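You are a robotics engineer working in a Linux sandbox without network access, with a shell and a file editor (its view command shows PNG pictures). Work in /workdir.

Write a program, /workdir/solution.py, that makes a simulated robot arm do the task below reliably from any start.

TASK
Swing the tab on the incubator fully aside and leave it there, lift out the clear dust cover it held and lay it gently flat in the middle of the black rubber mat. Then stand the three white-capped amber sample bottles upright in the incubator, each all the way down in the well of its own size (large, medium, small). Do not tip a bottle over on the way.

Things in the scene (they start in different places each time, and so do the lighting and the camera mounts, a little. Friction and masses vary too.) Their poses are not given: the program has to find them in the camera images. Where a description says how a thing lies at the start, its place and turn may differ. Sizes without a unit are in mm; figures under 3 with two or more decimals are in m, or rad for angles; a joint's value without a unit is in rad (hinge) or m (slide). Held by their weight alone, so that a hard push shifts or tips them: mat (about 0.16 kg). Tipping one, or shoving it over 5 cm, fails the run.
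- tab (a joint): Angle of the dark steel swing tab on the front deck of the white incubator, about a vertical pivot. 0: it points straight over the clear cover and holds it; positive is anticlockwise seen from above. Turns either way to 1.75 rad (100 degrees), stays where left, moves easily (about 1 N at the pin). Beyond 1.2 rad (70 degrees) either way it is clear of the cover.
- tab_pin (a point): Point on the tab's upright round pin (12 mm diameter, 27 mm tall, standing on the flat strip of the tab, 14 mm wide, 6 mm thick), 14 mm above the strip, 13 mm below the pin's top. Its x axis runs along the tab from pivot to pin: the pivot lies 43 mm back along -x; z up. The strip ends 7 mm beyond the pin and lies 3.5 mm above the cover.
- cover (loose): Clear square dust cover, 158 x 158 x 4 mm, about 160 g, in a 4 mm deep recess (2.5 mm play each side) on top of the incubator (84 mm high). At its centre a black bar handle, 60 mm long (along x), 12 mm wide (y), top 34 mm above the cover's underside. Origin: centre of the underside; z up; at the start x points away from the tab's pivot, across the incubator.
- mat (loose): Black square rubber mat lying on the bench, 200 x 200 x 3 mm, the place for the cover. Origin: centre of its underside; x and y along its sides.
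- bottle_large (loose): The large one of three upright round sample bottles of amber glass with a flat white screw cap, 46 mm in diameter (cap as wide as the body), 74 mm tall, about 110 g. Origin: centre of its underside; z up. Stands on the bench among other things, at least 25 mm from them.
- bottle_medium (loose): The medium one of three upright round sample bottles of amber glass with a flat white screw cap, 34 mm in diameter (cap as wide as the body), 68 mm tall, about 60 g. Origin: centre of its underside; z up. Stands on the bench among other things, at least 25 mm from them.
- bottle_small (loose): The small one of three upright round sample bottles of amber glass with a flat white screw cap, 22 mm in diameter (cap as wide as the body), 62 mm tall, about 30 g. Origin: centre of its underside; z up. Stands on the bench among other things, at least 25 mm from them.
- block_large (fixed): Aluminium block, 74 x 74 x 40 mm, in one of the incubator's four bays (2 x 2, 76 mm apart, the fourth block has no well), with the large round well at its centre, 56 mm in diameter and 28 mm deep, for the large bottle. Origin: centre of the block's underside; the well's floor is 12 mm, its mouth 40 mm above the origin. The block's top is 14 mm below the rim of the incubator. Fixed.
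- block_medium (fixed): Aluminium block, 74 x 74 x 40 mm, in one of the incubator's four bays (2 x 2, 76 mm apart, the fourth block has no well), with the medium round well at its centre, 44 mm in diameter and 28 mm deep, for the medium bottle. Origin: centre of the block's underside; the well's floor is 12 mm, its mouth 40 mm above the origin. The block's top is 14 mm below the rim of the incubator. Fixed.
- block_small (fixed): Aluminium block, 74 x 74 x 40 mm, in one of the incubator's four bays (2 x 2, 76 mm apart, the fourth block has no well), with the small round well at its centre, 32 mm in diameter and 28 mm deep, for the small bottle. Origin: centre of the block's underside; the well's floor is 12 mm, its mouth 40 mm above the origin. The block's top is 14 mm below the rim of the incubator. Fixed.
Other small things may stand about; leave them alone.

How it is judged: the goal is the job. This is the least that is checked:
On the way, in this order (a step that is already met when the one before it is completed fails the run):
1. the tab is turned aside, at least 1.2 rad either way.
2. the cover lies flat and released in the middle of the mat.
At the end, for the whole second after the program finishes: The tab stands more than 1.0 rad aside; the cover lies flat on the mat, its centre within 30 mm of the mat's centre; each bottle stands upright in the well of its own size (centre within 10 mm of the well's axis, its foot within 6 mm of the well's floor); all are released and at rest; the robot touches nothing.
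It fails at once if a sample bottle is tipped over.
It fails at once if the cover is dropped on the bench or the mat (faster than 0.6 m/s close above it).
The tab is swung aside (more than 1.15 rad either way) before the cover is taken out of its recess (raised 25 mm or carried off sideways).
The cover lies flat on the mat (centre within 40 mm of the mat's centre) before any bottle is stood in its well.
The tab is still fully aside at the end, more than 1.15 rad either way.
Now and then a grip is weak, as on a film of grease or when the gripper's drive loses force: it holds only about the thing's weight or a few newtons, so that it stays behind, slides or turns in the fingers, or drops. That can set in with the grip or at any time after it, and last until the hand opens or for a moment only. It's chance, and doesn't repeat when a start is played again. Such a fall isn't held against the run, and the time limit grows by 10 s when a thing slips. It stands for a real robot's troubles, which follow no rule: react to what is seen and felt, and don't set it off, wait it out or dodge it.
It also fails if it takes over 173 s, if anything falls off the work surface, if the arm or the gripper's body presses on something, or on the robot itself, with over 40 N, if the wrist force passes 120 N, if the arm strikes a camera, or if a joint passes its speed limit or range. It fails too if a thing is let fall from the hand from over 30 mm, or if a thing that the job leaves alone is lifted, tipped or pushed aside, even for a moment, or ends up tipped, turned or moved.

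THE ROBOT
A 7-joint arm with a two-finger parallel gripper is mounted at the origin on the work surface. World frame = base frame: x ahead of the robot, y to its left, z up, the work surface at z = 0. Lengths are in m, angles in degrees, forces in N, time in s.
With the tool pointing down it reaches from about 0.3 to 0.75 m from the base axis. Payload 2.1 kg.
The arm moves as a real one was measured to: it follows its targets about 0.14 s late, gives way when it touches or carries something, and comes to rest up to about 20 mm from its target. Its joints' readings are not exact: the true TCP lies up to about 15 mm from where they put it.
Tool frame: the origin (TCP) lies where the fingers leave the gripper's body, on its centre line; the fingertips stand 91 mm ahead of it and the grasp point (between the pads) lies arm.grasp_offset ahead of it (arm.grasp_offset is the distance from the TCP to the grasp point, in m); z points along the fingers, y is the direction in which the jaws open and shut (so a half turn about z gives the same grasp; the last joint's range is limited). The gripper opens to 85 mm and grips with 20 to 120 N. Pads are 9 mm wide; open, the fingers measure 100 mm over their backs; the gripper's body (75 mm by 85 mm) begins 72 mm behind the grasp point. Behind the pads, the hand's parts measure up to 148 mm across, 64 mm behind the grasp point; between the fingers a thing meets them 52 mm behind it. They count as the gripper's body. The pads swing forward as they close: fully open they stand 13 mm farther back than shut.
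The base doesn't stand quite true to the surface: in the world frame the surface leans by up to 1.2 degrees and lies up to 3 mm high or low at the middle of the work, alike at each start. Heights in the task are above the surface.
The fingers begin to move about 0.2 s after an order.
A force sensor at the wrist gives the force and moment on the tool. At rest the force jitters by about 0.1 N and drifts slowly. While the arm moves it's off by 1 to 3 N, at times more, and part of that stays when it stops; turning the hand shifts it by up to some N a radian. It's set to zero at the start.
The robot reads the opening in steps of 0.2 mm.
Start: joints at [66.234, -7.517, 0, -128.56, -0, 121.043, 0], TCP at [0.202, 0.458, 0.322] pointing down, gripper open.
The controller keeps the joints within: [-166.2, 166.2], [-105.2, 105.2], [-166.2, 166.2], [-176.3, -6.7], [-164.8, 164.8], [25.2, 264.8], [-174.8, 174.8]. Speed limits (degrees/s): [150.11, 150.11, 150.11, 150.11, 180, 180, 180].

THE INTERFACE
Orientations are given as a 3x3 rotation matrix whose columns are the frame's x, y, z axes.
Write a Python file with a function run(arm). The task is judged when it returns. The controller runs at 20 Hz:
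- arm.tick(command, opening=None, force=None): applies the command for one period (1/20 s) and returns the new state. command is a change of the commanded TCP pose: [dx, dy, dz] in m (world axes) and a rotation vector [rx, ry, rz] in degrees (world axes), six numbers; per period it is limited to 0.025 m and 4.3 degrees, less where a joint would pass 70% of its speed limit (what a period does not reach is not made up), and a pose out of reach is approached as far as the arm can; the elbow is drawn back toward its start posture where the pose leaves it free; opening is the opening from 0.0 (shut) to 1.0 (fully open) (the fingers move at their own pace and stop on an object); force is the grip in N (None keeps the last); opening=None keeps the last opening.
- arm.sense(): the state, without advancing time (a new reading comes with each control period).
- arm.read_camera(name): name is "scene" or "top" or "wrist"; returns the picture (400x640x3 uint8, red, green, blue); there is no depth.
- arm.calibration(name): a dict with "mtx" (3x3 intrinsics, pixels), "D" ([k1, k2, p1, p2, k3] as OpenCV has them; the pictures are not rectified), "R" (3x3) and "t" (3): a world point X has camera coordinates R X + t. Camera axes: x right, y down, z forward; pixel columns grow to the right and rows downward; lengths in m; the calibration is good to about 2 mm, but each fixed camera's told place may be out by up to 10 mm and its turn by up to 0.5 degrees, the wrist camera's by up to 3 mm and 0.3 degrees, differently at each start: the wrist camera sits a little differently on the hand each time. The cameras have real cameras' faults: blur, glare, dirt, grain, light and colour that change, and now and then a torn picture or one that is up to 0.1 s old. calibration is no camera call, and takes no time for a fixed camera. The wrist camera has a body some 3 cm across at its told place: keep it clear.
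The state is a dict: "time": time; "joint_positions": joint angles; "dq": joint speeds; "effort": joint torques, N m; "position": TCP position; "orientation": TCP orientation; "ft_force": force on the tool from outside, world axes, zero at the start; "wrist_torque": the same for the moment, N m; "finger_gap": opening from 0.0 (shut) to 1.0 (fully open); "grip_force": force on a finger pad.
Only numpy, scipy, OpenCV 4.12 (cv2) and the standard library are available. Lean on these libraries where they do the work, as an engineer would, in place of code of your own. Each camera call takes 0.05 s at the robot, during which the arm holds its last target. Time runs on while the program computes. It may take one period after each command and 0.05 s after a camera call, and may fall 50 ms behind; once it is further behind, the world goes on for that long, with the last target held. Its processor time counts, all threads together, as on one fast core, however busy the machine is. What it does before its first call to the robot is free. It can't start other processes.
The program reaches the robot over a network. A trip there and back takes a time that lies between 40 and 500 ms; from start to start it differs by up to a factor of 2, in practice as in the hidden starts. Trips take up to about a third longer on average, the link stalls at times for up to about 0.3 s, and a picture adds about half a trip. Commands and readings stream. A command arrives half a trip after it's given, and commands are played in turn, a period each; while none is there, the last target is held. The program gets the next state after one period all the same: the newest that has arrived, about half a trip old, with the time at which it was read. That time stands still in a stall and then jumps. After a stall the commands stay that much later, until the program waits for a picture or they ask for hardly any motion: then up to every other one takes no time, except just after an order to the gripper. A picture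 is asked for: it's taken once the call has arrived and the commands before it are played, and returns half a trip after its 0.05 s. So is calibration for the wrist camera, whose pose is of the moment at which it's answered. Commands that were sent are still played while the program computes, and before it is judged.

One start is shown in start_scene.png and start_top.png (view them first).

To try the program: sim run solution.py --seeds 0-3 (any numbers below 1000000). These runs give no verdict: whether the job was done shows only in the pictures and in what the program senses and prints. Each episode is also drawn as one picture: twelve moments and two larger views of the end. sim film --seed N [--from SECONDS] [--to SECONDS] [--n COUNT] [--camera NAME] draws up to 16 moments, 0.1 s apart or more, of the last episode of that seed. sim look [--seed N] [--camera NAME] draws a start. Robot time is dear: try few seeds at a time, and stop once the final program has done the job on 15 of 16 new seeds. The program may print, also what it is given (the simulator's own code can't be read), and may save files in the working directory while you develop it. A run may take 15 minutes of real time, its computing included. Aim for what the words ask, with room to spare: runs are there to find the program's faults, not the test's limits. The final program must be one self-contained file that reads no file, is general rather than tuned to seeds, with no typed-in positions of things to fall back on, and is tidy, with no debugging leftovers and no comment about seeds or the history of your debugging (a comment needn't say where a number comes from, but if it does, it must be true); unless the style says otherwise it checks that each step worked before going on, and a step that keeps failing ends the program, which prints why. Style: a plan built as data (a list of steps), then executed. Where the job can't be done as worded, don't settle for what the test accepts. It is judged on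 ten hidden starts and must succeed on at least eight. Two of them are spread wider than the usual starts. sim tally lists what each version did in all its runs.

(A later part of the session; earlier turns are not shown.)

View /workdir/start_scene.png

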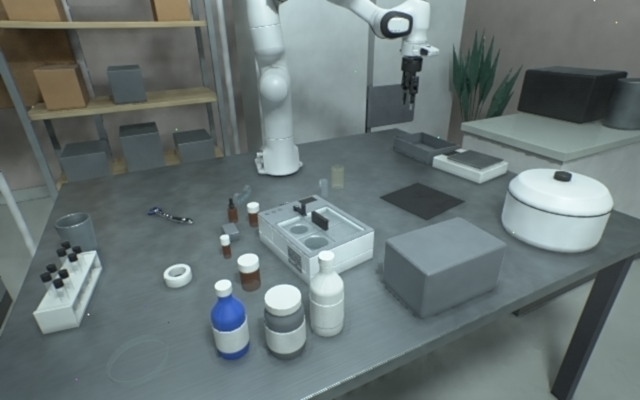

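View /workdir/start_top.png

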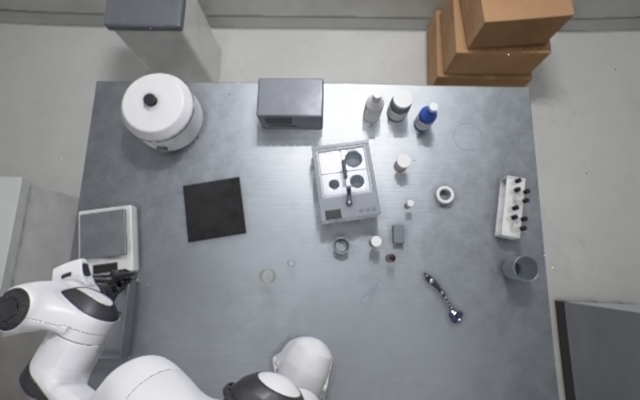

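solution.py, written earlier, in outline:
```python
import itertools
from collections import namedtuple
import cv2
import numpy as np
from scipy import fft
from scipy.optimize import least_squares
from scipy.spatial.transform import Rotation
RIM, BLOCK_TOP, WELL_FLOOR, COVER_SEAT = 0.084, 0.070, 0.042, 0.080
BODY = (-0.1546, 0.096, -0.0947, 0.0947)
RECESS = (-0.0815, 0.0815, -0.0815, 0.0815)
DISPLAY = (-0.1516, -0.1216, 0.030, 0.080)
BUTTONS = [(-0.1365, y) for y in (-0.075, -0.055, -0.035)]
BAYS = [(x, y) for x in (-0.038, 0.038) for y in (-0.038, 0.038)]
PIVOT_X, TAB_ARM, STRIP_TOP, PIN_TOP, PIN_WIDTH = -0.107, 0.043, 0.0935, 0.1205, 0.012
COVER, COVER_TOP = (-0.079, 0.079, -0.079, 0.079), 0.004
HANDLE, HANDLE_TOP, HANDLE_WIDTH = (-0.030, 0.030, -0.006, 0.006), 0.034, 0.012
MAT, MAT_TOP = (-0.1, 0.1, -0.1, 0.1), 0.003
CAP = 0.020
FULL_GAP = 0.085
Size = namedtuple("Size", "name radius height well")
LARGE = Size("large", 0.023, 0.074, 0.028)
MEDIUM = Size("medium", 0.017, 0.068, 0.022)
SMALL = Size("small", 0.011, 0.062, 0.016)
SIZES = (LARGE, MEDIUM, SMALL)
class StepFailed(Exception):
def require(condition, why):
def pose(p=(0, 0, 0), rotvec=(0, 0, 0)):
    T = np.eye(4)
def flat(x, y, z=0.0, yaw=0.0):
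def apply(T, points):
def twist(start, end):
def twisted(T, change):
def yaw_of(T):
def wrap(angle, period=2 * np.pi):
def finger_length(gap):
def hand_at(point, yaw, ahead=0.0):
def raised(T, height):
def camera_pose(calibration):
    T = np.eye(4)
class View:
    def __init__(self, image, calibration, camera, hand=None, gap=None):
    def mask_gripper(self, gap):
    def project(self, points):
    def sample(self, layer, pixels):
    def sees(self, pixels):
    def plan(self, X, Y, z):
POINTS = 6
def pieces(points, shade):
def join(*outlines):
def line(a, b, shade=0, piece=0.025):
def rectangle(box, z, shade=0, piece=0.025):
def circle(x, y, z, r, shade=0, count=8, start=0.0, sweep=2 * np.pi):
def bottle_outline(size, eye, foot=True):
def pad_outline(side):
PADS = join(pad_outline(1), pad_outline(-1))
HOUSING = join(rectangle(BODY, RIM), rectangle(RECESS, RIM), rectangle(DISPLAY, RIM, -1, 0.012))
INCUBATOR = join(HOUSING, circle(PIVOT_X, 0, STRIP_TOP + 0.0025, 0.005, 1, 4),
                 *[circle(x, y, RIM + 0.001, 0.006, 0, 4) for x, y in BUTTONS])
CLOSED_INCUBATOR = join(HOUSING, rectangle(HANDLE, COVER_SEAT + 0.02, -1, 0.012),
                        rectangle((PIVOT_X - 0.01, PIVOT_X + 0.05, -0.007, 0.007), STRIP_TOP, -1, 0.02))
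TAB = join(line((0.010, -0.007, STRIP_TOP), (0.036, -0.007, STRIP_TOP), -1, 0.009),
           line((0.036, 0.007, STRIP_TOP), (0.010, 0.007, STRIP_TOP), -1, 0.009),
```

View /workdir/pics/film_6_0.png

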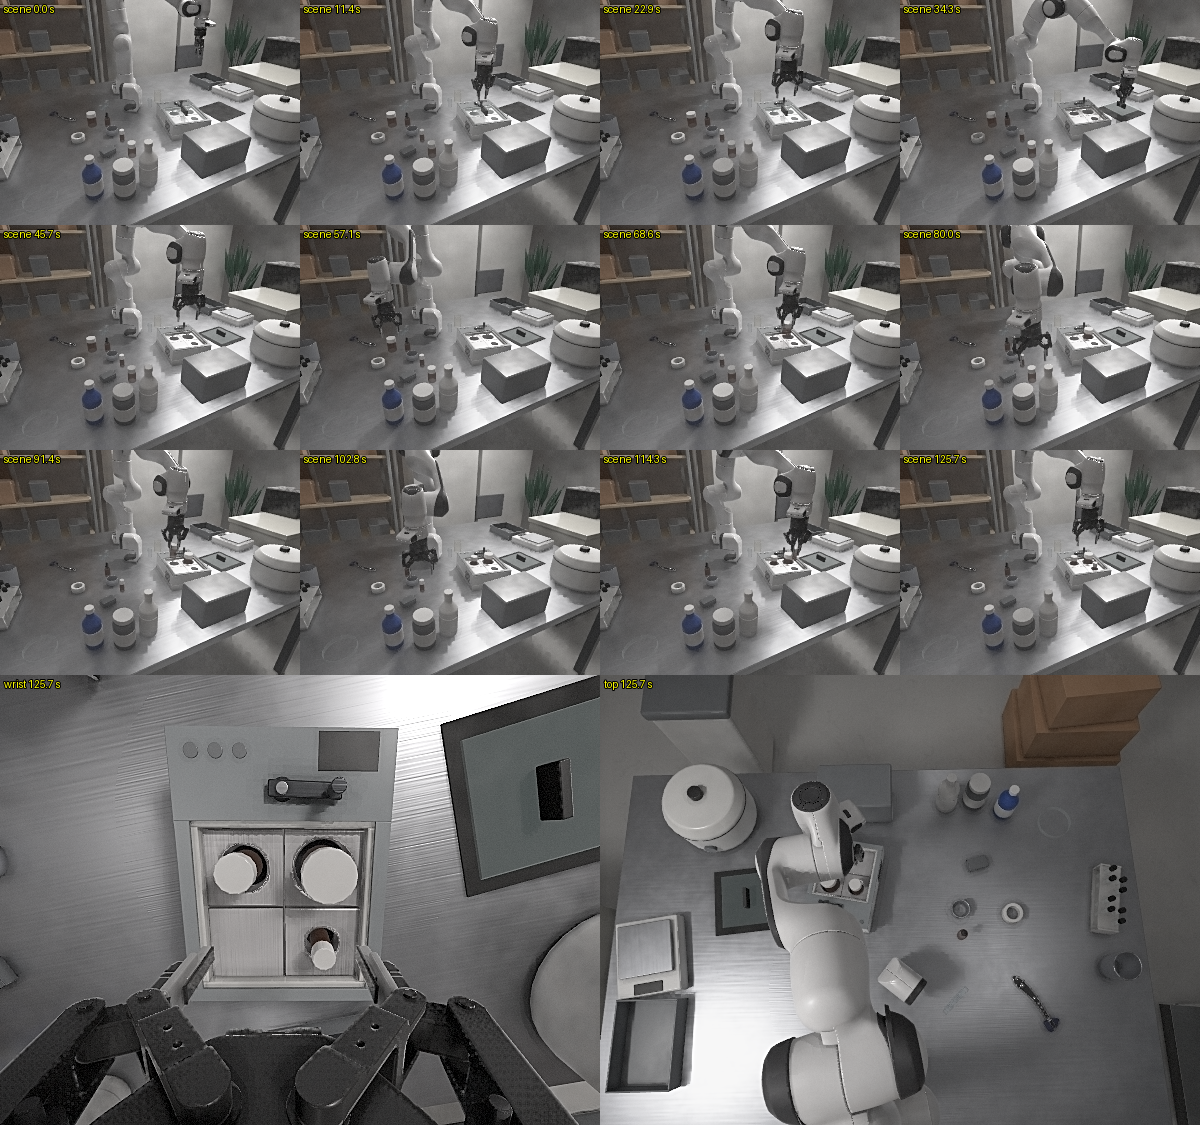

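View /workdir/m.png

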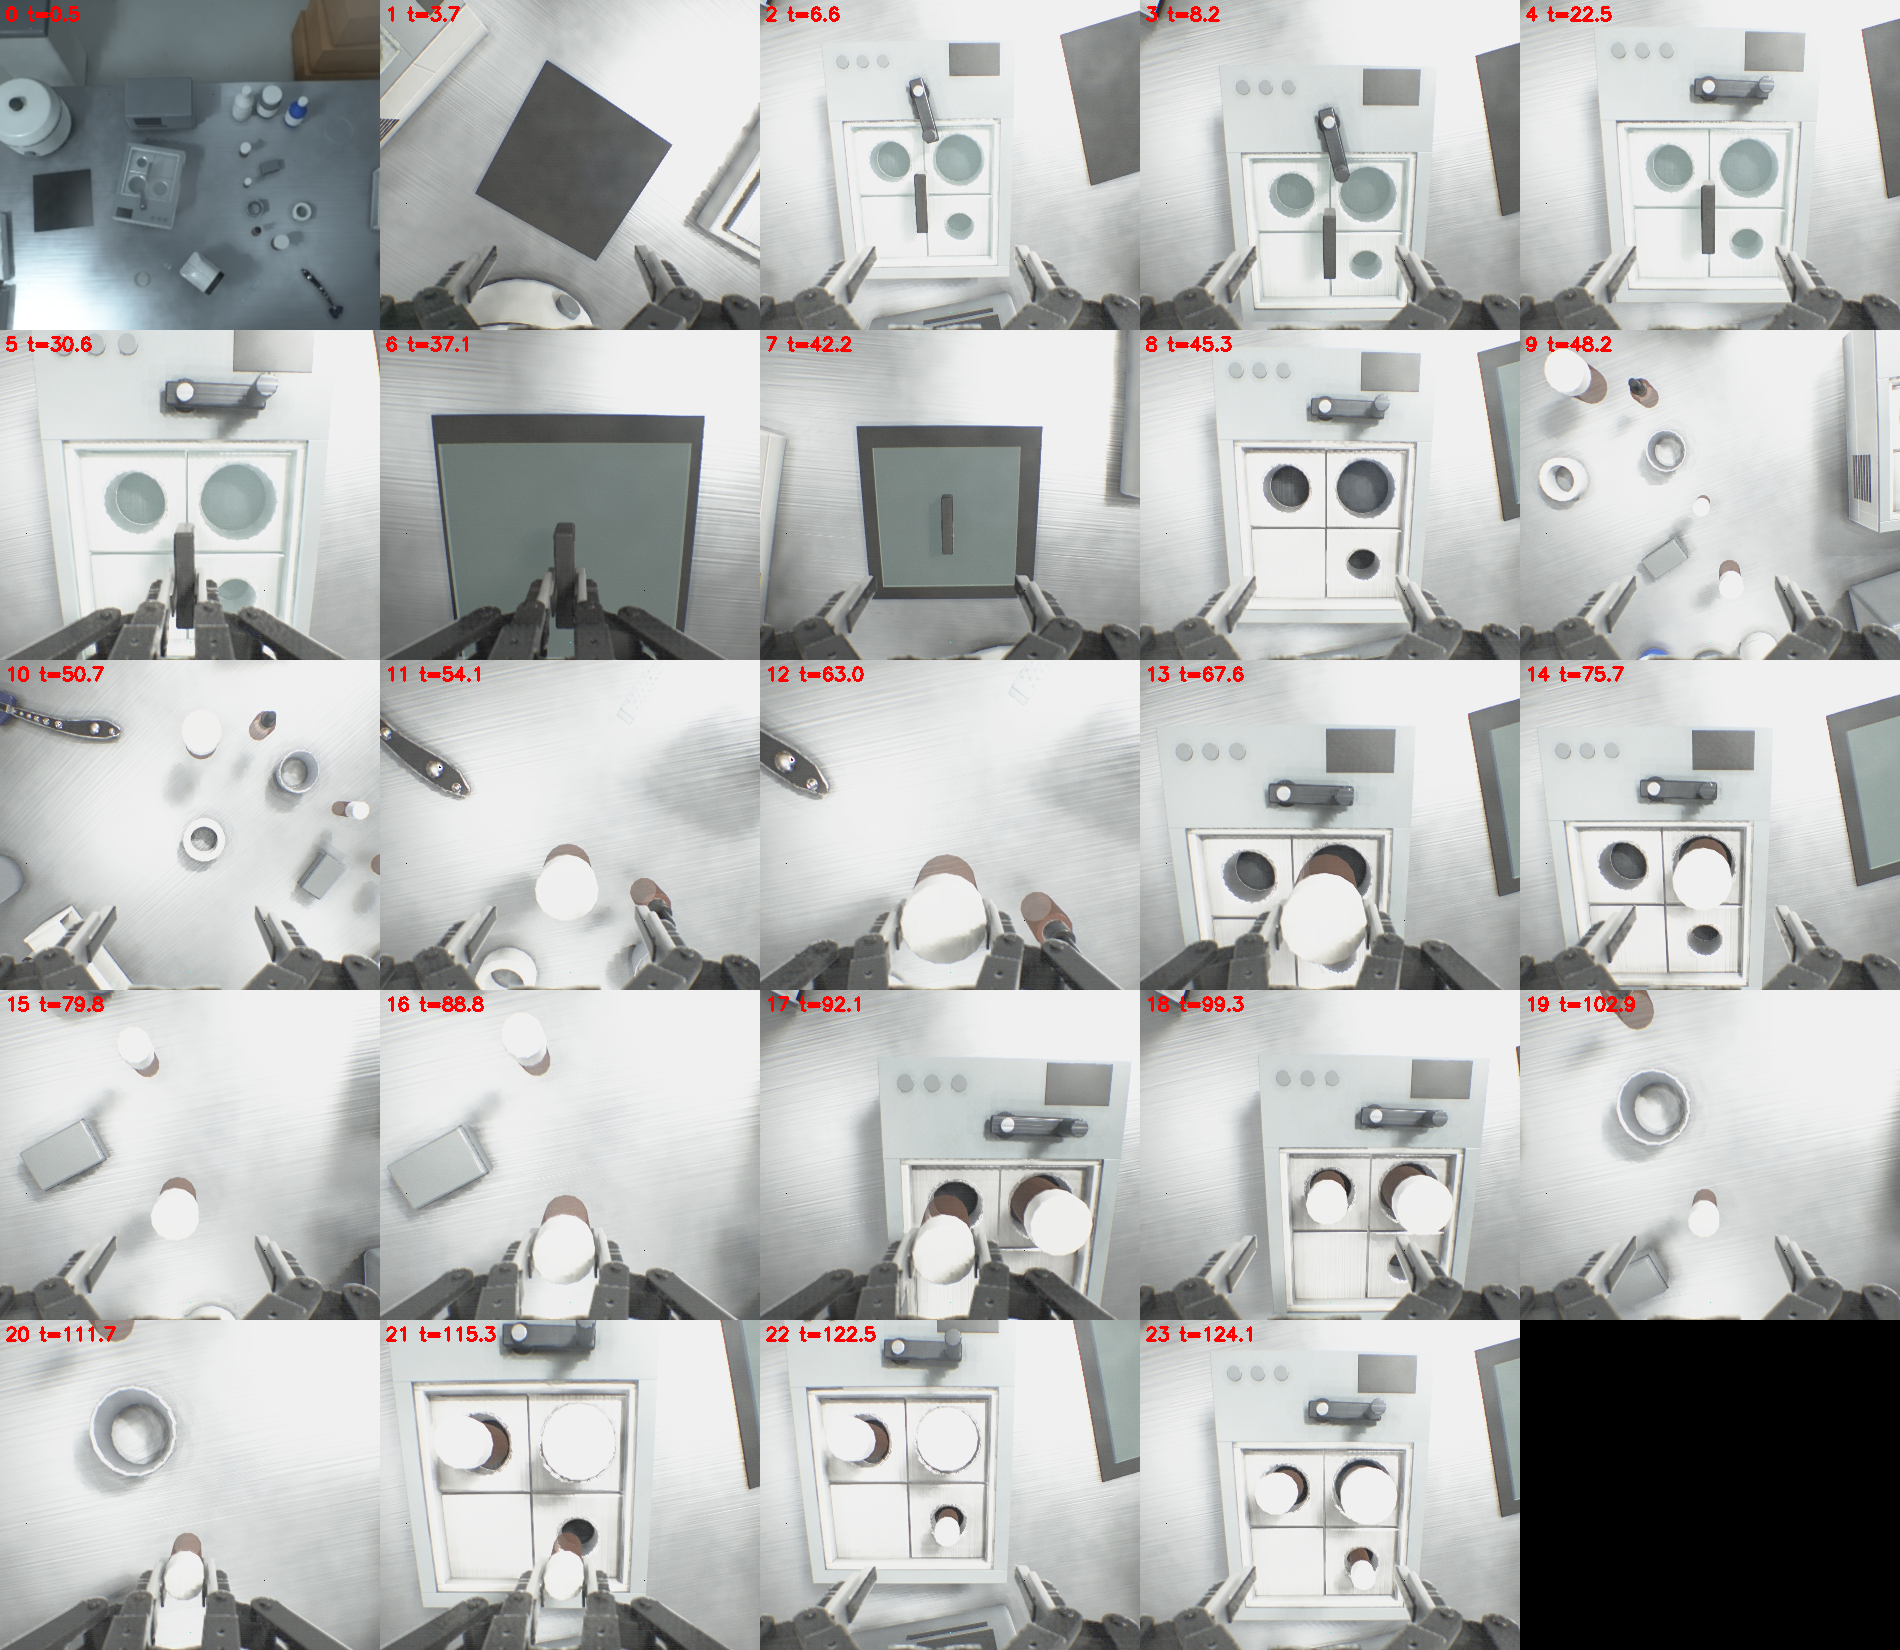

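```bash
cd /workdir; cat > lg.py <<'E'
import sys,pickle; from solution import *
np.set_printoptions(precision=1,suppress=True,linewidth=170)
pics,log=pickle.load(open(sys.argv[1],'rb')); a,b,k=float(sys.argv[2]),float(sys.argv[3]),int(sys.argv[4])
for s,g,o,tr in log[::k]:
    if a<=s['time']<=b:
        T=np.eye(4);T[:3,:3]=s['orientation'];T[:3,3]=s['position']
        print('%.2f'%s['time'],'z%.1f'%(g[2,3]*1e3),(apply(T,(0,0,.08))-apply(g,(0,0,.08)))*1e3,np.degrees(twist(g,T)[3:]),'trim',tr[:3]*1e3,'F',s['ft_force'],'gap %.1f %.1f'%(s['finger_gap']*85,s['grip_force']))
E
python lg.py r/227081766.pkl 79.5 98 3
cat > p3.py <<'E'
import numpy as np
def run(arm):
    for i in range(4):
        im=arm.read_camera('wrist'); print(arm.sense()['time'],im.mean(),np.median(im),im[330:].mean())
E
sim run p3.py --seeds 0; python -c "
import pickle,numpy as np,cv2
im=cv2.imread('pics/look_7.png');print(im.mean(),np.median(im),im[330:].mean())
for r in pickle.load(open('d/s_0.pkl','rb'))[0]: im=r[1];print(r[0],im.mean(),np.median(im),im[330:].mean())
for r in pickle.load(open('r/227081766.pkl','rb'))[0][:10]: im=r[1];print(r[0],im.mean(),np.median(im),im[330:].mean())"
```

```text
79.93 z180.9 [ 1.7  9.8 -0.8] [ 0.9 -0.3  0.2] trim [-1.   5.7  1.7] F [ 1.1 -1.3  0.4] gap 85.0 0.0
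80.08 z167.7 [ 3.5  8.8 12.4] [ 0.9 -0.3  0.2] trim [-1.   5.7  1.7] F [ 1.2 -1.4  0.2] gap 85.0 0.0
80.22 z165.3 [ 4.1  8.9 14.6] [ 0.9 -0.3  0.2] trim [-1.   5.7  1.7] F [ 1.2 -1.3  0.8] gap 85.0 0.0
80.38 z165.3 [3.1 9.9 9.7] [ 1.  -0.5  0.2] trim [-1.   5.7  1.7] F [ 1.7 -1.2  0.4] gap 65.5 0.0
80.52 z165.3 [ 1.1 11.1  3. ] [ 1.1 -0.4  0.2] trim [-1.   5.7  1.7] F [ 0.7 -1.8 -0.2] gap 54.1 0.0
80.68 z165.3 [ 0.5 11.7  0.7] [ 1.2 -0.4  0.2] trim [-1.   5.7  1.7] F [ 1.  -1.1 -0.1] gap 54.1 0.0
80.83 z165.3 [ 0.8 11.8  0.8] [ 1.3 -0.4  0.2] trim [-1.3  1.   1.4] F [ 1.1 -1.  -0. ] gap 54.1 0.0
80.97 z165.3 [ 0.9 12.   0.8] [ 1.3 -0.5  0.2] trim [-1.6 -3.7  1.1] F [ 1.1 -1.1 -0.2] gap 54.1 0.0
81.12 z165.3 [ 0.7 11.2  0.8] [ 1.4 -0.5  0.1] trim [-1.6 -3.7  1.1] F [ 0.4  0.  -0.3] gap 54.1 0.0
81.23 z165.3 [0.5 6.1 1.3] [ 1.3 -0.5 -0.2] trim [-1.6 -3.7  1.1] F [ 1.2 -1.2  0.3] gap 54.1 0.0
81.42 z165.3 [ 0.6 -0.5  1.5] [ 1.3 -0.6 -0.6] trim [-1.6 -3.7  1.1] F [ 0.8 -1.3  0. ] gap 54.1 0.0
81.58 z165.3 [ 1.1 -0.3  1.1] [ 1.3 -0.6 -0.5] trim [-1.6 -3.7  1.1] F [ 1.2 -1.2  0.3] gap 54.1 0.0
81.67 z165.3 [1.4 0.5 1. ] [ 1.3 -0.6 -0.4] trim [-1.6 -3.7  1.1] F [ 0.5 -1.   0.6] gap 54.1 0.0
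81.88 z165.3 [1.6 1.1 1. ] [ 1.3 -0.6 -0.3] trim [-1.6 -3.7  1.1] F [ 1.2 -1.1  0.2] gap 54.1 0.0
82.03 z165.3 [1.6 0.9 1. ] [ 1.3 -0.6 -0.3] trim [-2.9 -4.6  0.2] F [ 0.8 -1.1  0.1] gap 54.1 0.0
82.17 z165.3 [1.6 0.8 1. ] [ 1.3 -0.6 -0.3] trim [-2.9 -4.6  0.2] F [ 1.1 -1.   0.1] gap 54.1 0.0
82.33 z165.3 [0.8 0.2 0.5] [ 1.3 -0.6 -0.3] trim [-2.9 -4.6  0.2] F [ 1.2 -1.3  0.3] gap 54.1 0.0
82.45 z165.3 [-0.4 -0.3 -0.8] [ 1.3 -0.5 -0.4] trim [-2.9 -4.6  0.2] F [ 0.8 -1.5  0.1] gap 54.1 0.0
82.62 z165.3 [-0.9 -0.4 -1.3] [ 1.4 -0.5 -0.4] trim [-2.9 -4.6  0.2] F [ 1.3 -1.3  0.2] gap 54.1 0.0
82.77 z165.3 [-0.9 -0.2 -1.1] [ 1.4 -0.5 -0.4] trim [-2.1 -4.3  1.3] F [ 1.2 -1.3  0.1] gap 54.1 0.0
82.91 z165.3 [-0.8 -0.1 -0.9] [ 1.4 -0.5 -0.3] trim [-2.1 -4.3  1.3] F [ 1.1 -1.4  0.2] gap 54.1 0.0
83.08 z165.3 [-0.5 -0.  -0.4] [ 1.3 -0.6 -0.3] trim [-2.1 -4.3  1.3] F [ 1.1 -1.1 -0. ] gap 54.1 0.0
83.22 z165.3 [0.3 0.  0.8] [ 1.3 -0.6 -0.3] trim [-2.1 -4.3  1.3] F [ 1.3 -1.3 -0. ] gap 54.1 0.0
83.38 z165.3 [0.6 0.1 1.2] [ 1.3 -0.6 -0.3] trim [-2.1 -4.3  1.3] F [ 1.3 -1.4  0. ] gap 54.1 0.0
83.52 z165.3 [0.6 0.1 1.2] [ 1.3 -0.6 -0.3] trim [-2.1 -4.3  1.3] F [ 1.1 -1.5  0.3] gap 54.1 0.0
83.67 z157.8 [0.6 0.2 8.7] [ 1.2 -0.6 -0.3] trim [-2.1 -4.3  1.3] F [ 1.3 -0.9  0. ] gap 54.1 0.0
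83.81 z150.2 [ 0.7  0.3 16.3] [ 1.2 -0.6 -0.2] trim [-2.1 -4.3  1.3] F [ 1.1 -1.3  0.1] gap 54.1 0.0
83.97 z142.7 [ 0.3  1.2 21.7] [ 1.3 -0.6 -0.2] trim [-2.1 -4.3  1.3] F [ 1.5 -0.9  0.6] gap 54.1 0.0
84.09 z135.1 [-0.2  1.9 24.3] [ 1.3 -0.5 -0.1] trim [-2.1 -4.3  1.3] F [ 1.4 -0.2 -0.5] gap 54.1 0.0
84.25 z130.1 [-0.7  2.3 20.3] [ 1.3 -0.5 -0.1] trim [-2.1 -4.3  1.3] F [ 0.8 -0.2  0. ] gap 54.1 0.0
84.42 z130.1 [-0.8  2.3 10.9] [ 1.3 -0.5 -0.1] trim [-2.1 -4.3  1.3] F [ 0.7 -0.7  0.2] gap 54.1 0.0
84.58 z130.1 [-0.8  2.3  3. ] [ 1.3 -0.4 -0.1] trim [-2.1 -4.3  1.3] F [ 0.7 -0.7 -0.4] gap 54.1 0.0
84.73 z130.1 [-0.9  2.4  0.3] [ 1.3 -0.4 -0.1] trim [-2.1 -4.3  1.3] F [ 1.  -1.1 -0.3] gap 54.1 0.0
84.88 z130.1 [-0.8  2.3  0.3] [ 1.3 -0.4 -0.1] trim [-2.1 -4.3  1.3] F [ 0.9 -1.2  0.1] gap 54.1 0.0
85.03 z130.1 [-0.7  2.3  0.3] [ 1.3 -0.4 -0.1] trim [-2.1 -4.3  1.3] F [ 1.1 -1.6 -0. ] gap 54.1 0.0
85.17 z130.1 [-0.7  2.3  0.3] [ 1.3 -0.4 -0.1] trim [-2.1 -4.3  1.3] F [ 1.3 -1.3  0.1] gap 54.1 0.0
85.31 z130.1 [-0.7  2.3  0.3] [ 1.3 -0.4 -0.1] trim [-1.5 -6.1  1. ] F [ 1.2 -1.5  0.1] gap 54.1 0.0
85.48 z130.1 [-0.8  2.1  0.3] [ 1.3 -0.4 -0.1] trim [-1.5 -6.1  1. ] F [ 1.  -1.2 -0.1] gap 54.1 0.0
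85.62 z130.1 [ 0.  -0.1  1.1] [ 1.2 -0.5 -0.2] trim [-1.5 -6.1  1. ] F [ 1.4 -1.5  0.3] gap 54.1 0.0
85.78 z130.1 [ 0.9 -2.2  1.7] [ 1.2 -0.6 -0.3] trim [-1.5 -6.1  1. ] F [ 1.1 -1.1  0.3] gap 54.1 0.0
85.92 z130.1 [ 1.2 -2.4  1.4] [ 1.2 -0.6 -0.3] trim [-1.5 -6.1  1. ] F [ 1.2 -0.8 -0.5] gap 54.1 0.0
86.08 z130.1 [ 1.3 -2.1  1.2] [ 1.2 -0.6 -0.3] trim [-2.5 -4.1 -0.1] F [ 0.9 -0.9  0. ] gap 54.1 0.0
86.14 z130.1 [ 1.3 -2.   1.2] [ 1.2 -0.6 -0.3] trim [-2.5 -4.1 -0.1] F [ 1.1 -1.  -0.2] gap 54.1 0.0
86.14 z130.1 [ 1.3 -2.   1.2] [ 1.2 -0.6 -0.3] trim [-2.5 -4.1 -0.1] F [ 1.1 -1.  -0.2] gap 54.1 0.0
86.52 z130.1 [-0.2 -0.  -1.2] [ 1.3 -0.5 -0.5] trim [-2.5 -4.1 -0.1] F [ 1.4 -0.9  0.2] gap 54.1 0.0
86.68 z130.1 [-0.7  0.3 -1.6] [ 1.3 -0.4 -0.5] trim [-2.5 -4.1 -0.1] F [ 1.3 -1.2  0. ] gap 54.1 0.0
86.83 z130.1 [-0.6  0.2 -1.3] [ 1.3 -0.5 -0.5] trim [-2.5 -4.1 -0.1] F [ 0.8 -0.9  0.2] gap 54.1 0.0
86.98 z130.1 [-0.6  0.3 -1. ] [ 1.3 -0.5 -0.6] trim [-2.5 -4.1 -0.1] F [ 0.9 -1.2  0.2] gap 54.1 0.0
87.13 z130.1 [-0.6  0.3 -1. ] [ 1.3 -0.5 -0.6] trim [-2.5 -4.1 -0.1] F [ 1.  -1.   0.2] gap 50.5 0.0
87.28 z130.1 [ 0.  -0.   0.5] [ 1.2 -0.6 -0.6] trim [-2.5 -4.1 -0.1] F [ 1.  -0.7  0.1] gap 32.2 51.9
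87.43 z130.7 [-0.3  0.3  0.8] [ 1.2 -0.6 -0.6] trim [-2.5 -4.1 -0.1] F [ 0.4 -1.2 -0.9] gap 32.2 51.9
87.56 z136.6 [-1.6  0.8 -6.6] [ 1.3 -0.4 -0.6] trim [-2.5 -4.1 -0.1] F [ 1.  -1.5 -0.5] gap 32.2 52.0
87.72 z143.5 [ -1.8   0.9 -13.8] [ 1.3 -0.4 -0.6] trim [-2.5 -4.1 -0.1] F [ 1.1 -1.4 -0.2] gap 32.2 52.2
87.88 z145.1 [ -1.8  -0.3 -14.2] [ 1.  -0.4 -0.4] trim [-2.5 -4.1 -0.1] F [ 1.3 -1.7 -1.2] gap 32.2 52.2
88.03 z145.1 [-2.2 -2.1 -9.4] [ 0.5 -0.3 -0.1] trim [-2.5 -4.1 -0.1] F [ 0.5 -1.  -1.1] gap 32.2 52.1
88.18 z145.1 [-2.4 -3.  -3.4] [ 0.3 -0.3 -0. ] trim [-2.5 -4.1 -0.1] F [ 2.  -0.9 -0.7] gap 32.2 52.1
88.33 z145.1 [-2.3 -3.1 -1.7] [ 0.3 -0.3 -0. ] trim [-2.5 -4.1 -0.1] F [ 1.  -1.3 -0.5] gap 32.2 52.1
88.85 z151.9 [-2.4 -3.2 -8.5] [ 0.3 -0.2 -0. ] trim [-2.5 -4.1 -0.1] F [ 0.8 -1.2 -0.8] gap 32.2 52.1
88.99 z181.4 [ -2.5  -3.2 -38. ] [ 0.3 -0.2 -0. ] trim [-2.5 -4.1 -0.1] F [ 1.1 -1.2 -0.8] gap 32.2 52.1
89.13 z222.1 [ -2.4  -3.6 -77. ] [ 0.2 -0.1  0.1] trim [-2.5 -4.1 -0.1] F [ 0.6 -1.7 -0.9] gap 32.2 52.1
89.29 z260.6 [  -1.    -4.2 -103.9] [0.2 0.  0.1] trim [-2.5 -4.1 -0.1] F [ 1.3 -1.2 -2.5] gap 32.2 52.1
89.43 z283.3 [  2.1 -12.7 -97.1] [0.2 0.1 0.1] trim [-2.5 -4.1 -0.1] F [ 0.9  0.1 -0.5] gap 32.2 52.0
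89.59 z284.9 [  7.9 -37.  -50.5] [ 0.2 -0.   0.2] trim [-2.5 -4.1 -0.1] F [ 2.1 -1.1  0.7] gap 32.2 52.0
89.71 z284.6 [ 16.1 -72.  -17.6] [ 0.2 -0.3  0.2] trim [-2.5 -4.1 -0.1] F [ 2.1 -0.9  0.5] gap 32.2 52.0
89.88 z284.2 [  28.7 -103.7    6.5] [ 0.  -0.9 -0.1] trim [-2.5 -4.1 -0.1] F [ 1.7 -3.9  2.2] gap 32.2 52.0
90.02 z283.8 [  43.  -121.7    5.2] [ 0.2 -0.4 -0.2] trim [-2.5 -4.1 -0.1] F [ 1.4 -1.   0.4] gap 32.2 52.0
90.18 z283.4 [  57.5 -117.6   -2.3] [ 0.2  0.1 -0.2] trim [-2.5 -4.1 -0.1] F [ 0.8 -1.3 -2.1] gap 32.2 52.0
90.34 z283.0 [  65.9 -103.7   -4.3] [ 0.2  0.3 -0.1] trim [-2.5 -4.1 -0.1] F [ 0.6 -1.5 -3. ] gap 32.2 52.0
90.46 z282.7 [ 71.  -95.3  -2.9] [ 0.3  0.4 -0.1] trim [-2.5 -4.1 -0.1] F [ 1.3 -0.3  0.3] gap 32.2 52.0
90.60 z277.6 [ 64.7 -73.3   4.1] [0.4 0.3 0. ] trim [-2.5 -4.1 -0.1] F [-1.2 -1.5 -0.5] gap 32.2 52.0
90.79 z253.3 [ 39.7 -38.1  29.1] [0.3 0.2 0.1] trim [-2.5 -4.1 -0.1] F [ 0.4 -1.6  0.1] gap 32.2 52.0
90.95 z230.5 [ 17.3 -14.9  50.7] [0.1 0.2 0.2] trim [-2.5 -4.1 -0.1] F [ 0.8 -0.1 -1.3] gap 32.2 52.0
91.04 z227.4 [ 8.  -6.7 48.6] [ 0.  -0.   0.2] trim [-2.5 -4.1 -0.1] F [ 1.9 -1.5 -0.9] gap 32.2 52.0
91.24 z227.4 [-2.5 -2.4 18.8] [-0.1 -0.1  0. ] trim [-2.5 -4.1 -0.1] F [ 0.3 -1.6 -0.4] gap 32.2 52.0
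91.40 z227.4 [-5.3 -3.5 -1.2] [-0.1  0.3 -0. ] trim [-2.5 -4.1 -0.1] F [ 2.1 -0.9 -1.5] gap 32.2 52.0
91.51 z227.4 [-4.9 -4.3 -5.3] [-0.   0.3 -0.1] trim [-2.5 -4.1 -0.1] F [ 1.2 -1.2 -1.5] gap 32.2 52.0
91.69 z227.4 [-4.3 -4.8 -5.3] [-0.1  0.2 -0.2] trim [-2.5 -4.1 -0.1] F [ 1.  -1.3 -0.1] gap 32.2 52.0
92.13 z226.1 [-5.3 -4.1 -4.1] [-0.2  0.2 -0.1] trim [-2.5 -4.1 -0.1] F [ 1.2 -1.4 -0.6] gap 32.2 52.0
92.41 z225.4 [-5.9 -3.8 -3.3] [-0.2  0.2 -0.1] trim [-2.5 -4.1 -0.1] F [ 1.1 -1.  -0.7] gap 32.2 52.0
92.41 z225.4 [-5.9 -3.8 -3.3] [-0.2  0.2 -0.1] trim [-2.5 -4.1 -0.1] F [ 1.1 -1.  -0.7] gap 32.2 52.0
92.67 z225.4 [-4.2 -4.7 -1.9] [-0.2  0.  -0.2] trim [-2.5 -4.1 -0.1] F [ 0.9 -1.1 -0.3] gap 32.2 52.0
92.87 z225.4 [-1.7 -6.6  0.1] [-0.2 -0.2 -0.1] trim [-2.5 -4.1 -0.1] F [ 1.3 -1.4 -0.4] gap 32.2 52.0
93.00 z225.4 [-1.6 -7.1  0.1] [-0.2 -0.2 -0.1] trim [-2.5 -4.1 -0.1] F [ 1.1 -1.2 -0.2] gap 32.2 52.0
93.17 z225.4 [-1.7 -6.9 -0.1] [-0.2 -0.2 -0. ] trim [-1.2  1.5 -0.2] F [ 1.3 -1.2 -0.7] gap 32.2 52.0
93.32 z225.4 [-1.7 -6.8 -0.2] [-0.3 -0.2 -0. ] trim [-1.2  1.5 -0.2] F [ 1.  -1.3 -0.5] gap 32.2 52.0
93.42 z225.4 [-1.7 -6.9 -0.2] [-0.3 -0.2 -0. ] trim [-1.2  1.5 -0.2] F [ 1.1 -1.1 -0.8] gap 32.2 52.0
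93.62 z225.4 [-1.7 -4.4 -0.1] [-0.3 -0.2  0.1] trim [-1.2  1.5 -0.2] F [ 1.1 -1.8 -0.5] gap 32.2 52.0
93.75 z225.4 [-1.6 -0.3 -0.2] [-0.3 -0.1  0.2] trim [-1.2  1.5 -0.2] F [ 1.8 -0.6  0.1] gap 32.2 52.0
93.92 z225.4 [-1.3  1.2 -0.4] [-0.4 -0.1  0.3] trim [-1.2  1.5 -0.2] F [ 1.1 -1.3 -0.7] gap 32.2 52.0
94.03 z225.4 [-1.2  0.6 -0.5] [-0.4 -0.   0.2] trim [-1.2  1.5 -0.2] F [ 0.8 -1.3 -0.3] gap 32.2 52.0
94.22 z225.4 [-1.1 -0.3 -0.5] [-0.4 -0.1  0.2] trim [-1.2  1.5 -0.2] F [ 1.1 -1.5 -0.3] gap 32.2 52.0
94.38 z225.4 [-1.1 -0.3 -0.5] [-0.4 -0.1  0.2] trim [-1.2  1.5 -0.2] F [ 1.2 -1.5 -0.4] gap 32.2 52.0
94.53 z222.4 [-1.1 -0.2  2.5] [-0.5 -0.1  0.2] trim [-1.2  1.5 -0.2] F [ 1.  -1.2 -0.2] gap 32.2 52.0
94.62 z217.9 [-1.1 -0.2  7. ] [-0.5 -0.1  0.2] trim [-1.2  1.5 -0.2] F [ 1.2 -1.4 -0.5] gap 32.2 52.0
94.83 z213.4 [-1.1 -0.3 11.5] [-0.5 -0.1  0.2] trim [-1.2  1.5 -0.2] F [ 1.2 -1.1 -0.8] gap 32.2 52.0
94.97 z208.9 [-1.1 -0.4 15.9] [-0.5 -0.   0.2] trim [-1.2  1.5 -0.2] F [ 1.3 -1.3 -0.3] gap 32.2 52.0
95.10 z204.4 [-1.4 -0.5 18.8] [-0.5 -0.1  0.2] trim [-1.2  1.5 -0.2] F [ 1.  -0.8 -0.6] gap 32.2 52.0
95.27 z199.9 [-1.9 -0.7 18.5] [-0.5 -0.1  0.2] trim [-1.2  1.5 -0.2] F [ 0.3 -1.4 -0.6] gap 32.2 52.0
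95.42 z195.4 [-2.  -0.8 17.9] [-0.5 -0.   0.2] trim [-1.2  1.5 -0.2] F [ 0.7 -1.6 -1.3] gap 32.2 52.0
95.57 z190.9 [-1.9 -0.9 17.5] [-0.5 -0.   0.1] trim [-1.2  1.5 -0.2] F [ 0.7 -1.1 -0.3] gap 32.2 52.0
95.72 z186.4 [-1.8 -1.  17.3] [-0.5 -0.   0.1] trim [-1.2  1.5 -0.2] F [ 1.2 -1.2 -0.5] gap 32.2 52.0
95.88 z181.9 [-1.8 -1.1 17.4] [-0.5 -0.   0.1] trim [-1.2  1.5 -0.2] F [ 0.6 -1.  -0.5] gap 32.2 52.0
96.02 z177.4 [-1.8 -1.2 17.7] [-0.5 -0.   0.1] trim [-1.2  1.5 -0.2] F [ 0.7 -1.5 -0.6] gap 32.2 52.0
96.17 z177.4 [-1.8 -1.3 13.3] [-0.5 -0.   0.1] trim [-1.2  1.5 -0.2] F [ 1.2 -1.1 -1. ] gap 32.2 52.0
96.29 z177.4 [-1.7 -1.4  9.6] [-0.5 -0.   0.1] trim [-1.2  1.5 -0.2] F [ 1.9 -1.2 -0.8] gap 32.2 52.0
96.46 z177.4 [-1.7 -1.5  4.6] [-0.5 -0.   0.1] trim [-1.2  1.5 -0.2] F [ 1.1 -0.5 -1.1] gap 32.2 52.0
96.62 z177.4 [-1.8 -1.6  0.6] [-0.5  0.   0.1] trim [-1.2  1.5 -0.2] F [ 0.9 -1.1 -0.8] gap 32.2 52.0
96.77 z177.4 [-1.8 -1.7 -0.2] [-0.5  0.1  0.1] trim [-1.2  1.5 -0.2] F [ 1.1 -1.1 -0.5] gap 32.2 52.0
96.92 z177.4 [-1.7 -1.6 -0.2] [-0.5  0.   0.1] trim [-1.2  1.5 -0.2] F [ 1.3 -1.  -0.6] gap 32.2 52.0
97.07 z177.4 [-1.7 -1.6 -0.2] [-0.5  0.   0.1] trim [-1.2  1.5 -0.2] F [ 1.1 -1.1 -0.6] gap 32.2 52.0
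97.22 z179.8 [-1.6 -1.7 -2.6] [-0.5  0.   0.1] trim [-1.2  1.5 -0.2] F [ 1.2 -1.1  0. ] gap 43.0 0.0
97.34 z190.4 [ -1.5  -1.7 -13.2] [-0.5 -0.   0.1] trim [-1.2  1.5 -0.2] F [ 1.2 -1.2  0.1] gap 47.9 0.0
97.52 z204.8 [ -1.5  -1.7 -27.5] [-0.5 -0.   0.1] trim [-1.2  1.5 -0.2] F [ 1.1 -1.1 -0. ] gap 47.9 0.0
97.66 z217.8 [ -1.5  -1.7 -40.6] [-0.5 -0.   0.1] trim [-1.2  1.5 -0.2] F [ 1.1 -1.1 -0. ] gap 47.9 0.0
97.82 z224.4 [ -0.7  -1.  -44.8] [-0.4  0.1 -0.1] trim [-1.2  1.5 -0.2] F [ 1.5 -1.6 -0.6] gap 47.9 0.0
97.94 z229.3 [  0.5  -0.4 -42. ] [-0.2  0.2 -0.1] trim [-1.2  1.5 -0.2] F [ 1.2 -1.9 -1.8] gap 47.9 0.0
seed 0: ran (2.73 s)
  peaks (forces smoothed over 0.04 s; joint_speed as a share of its limit): {'wrist_N': 0.02, 'joint_speed': 0.0}
  printed:
    0.25 165.14190494791666 181.0 88.45424107142857
    0.5917 162.07162369791666 177.0 86.14027529761904
    0.975 163.5916171875 180.0 87.2394494047619
    1.3083 161.195625 176.0 85.43651041666666
1 run
161.21215494791667 176.0 85.61191220238095
top 111.18943880208333 100.0 128.5627455357143
scene 120.98739713541667 111.0 133.28311011904762
wrist 161.20224609375 176.0 85.48058035714286
wrist 142.15384895833333 137.0 86.57252976190476
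wrist 140.3684453125 137.0 81.05816220238096
wrist 142.85721875 145.0 73.46636904761905
wrist 137.73320963541667 134.0 69.50831101190477
top 105.54559375 90.0 133.0130431547619
top 111.19038671875 100.0 128.56284970238096
wrist 143.98223046875 143.0 84.06598214285714
wrist 174.5403984375 188.0 116.19667410714285
wrist 159.83679947916667 164.0 98.60755952380953
wrist 168.05858203125 178.0 107.19970982142857
wrist 165.44934635416666 174.0 99.86662202380953
wrist 128.96370963541668 123.0 68.12869047619047
wrist 149.71849348958332 146.0 85.98220982142857
wrist 170.36929947916667 178.0 107.27515625
wrist 173.13055598958334 177.0 108.1940699404762
```

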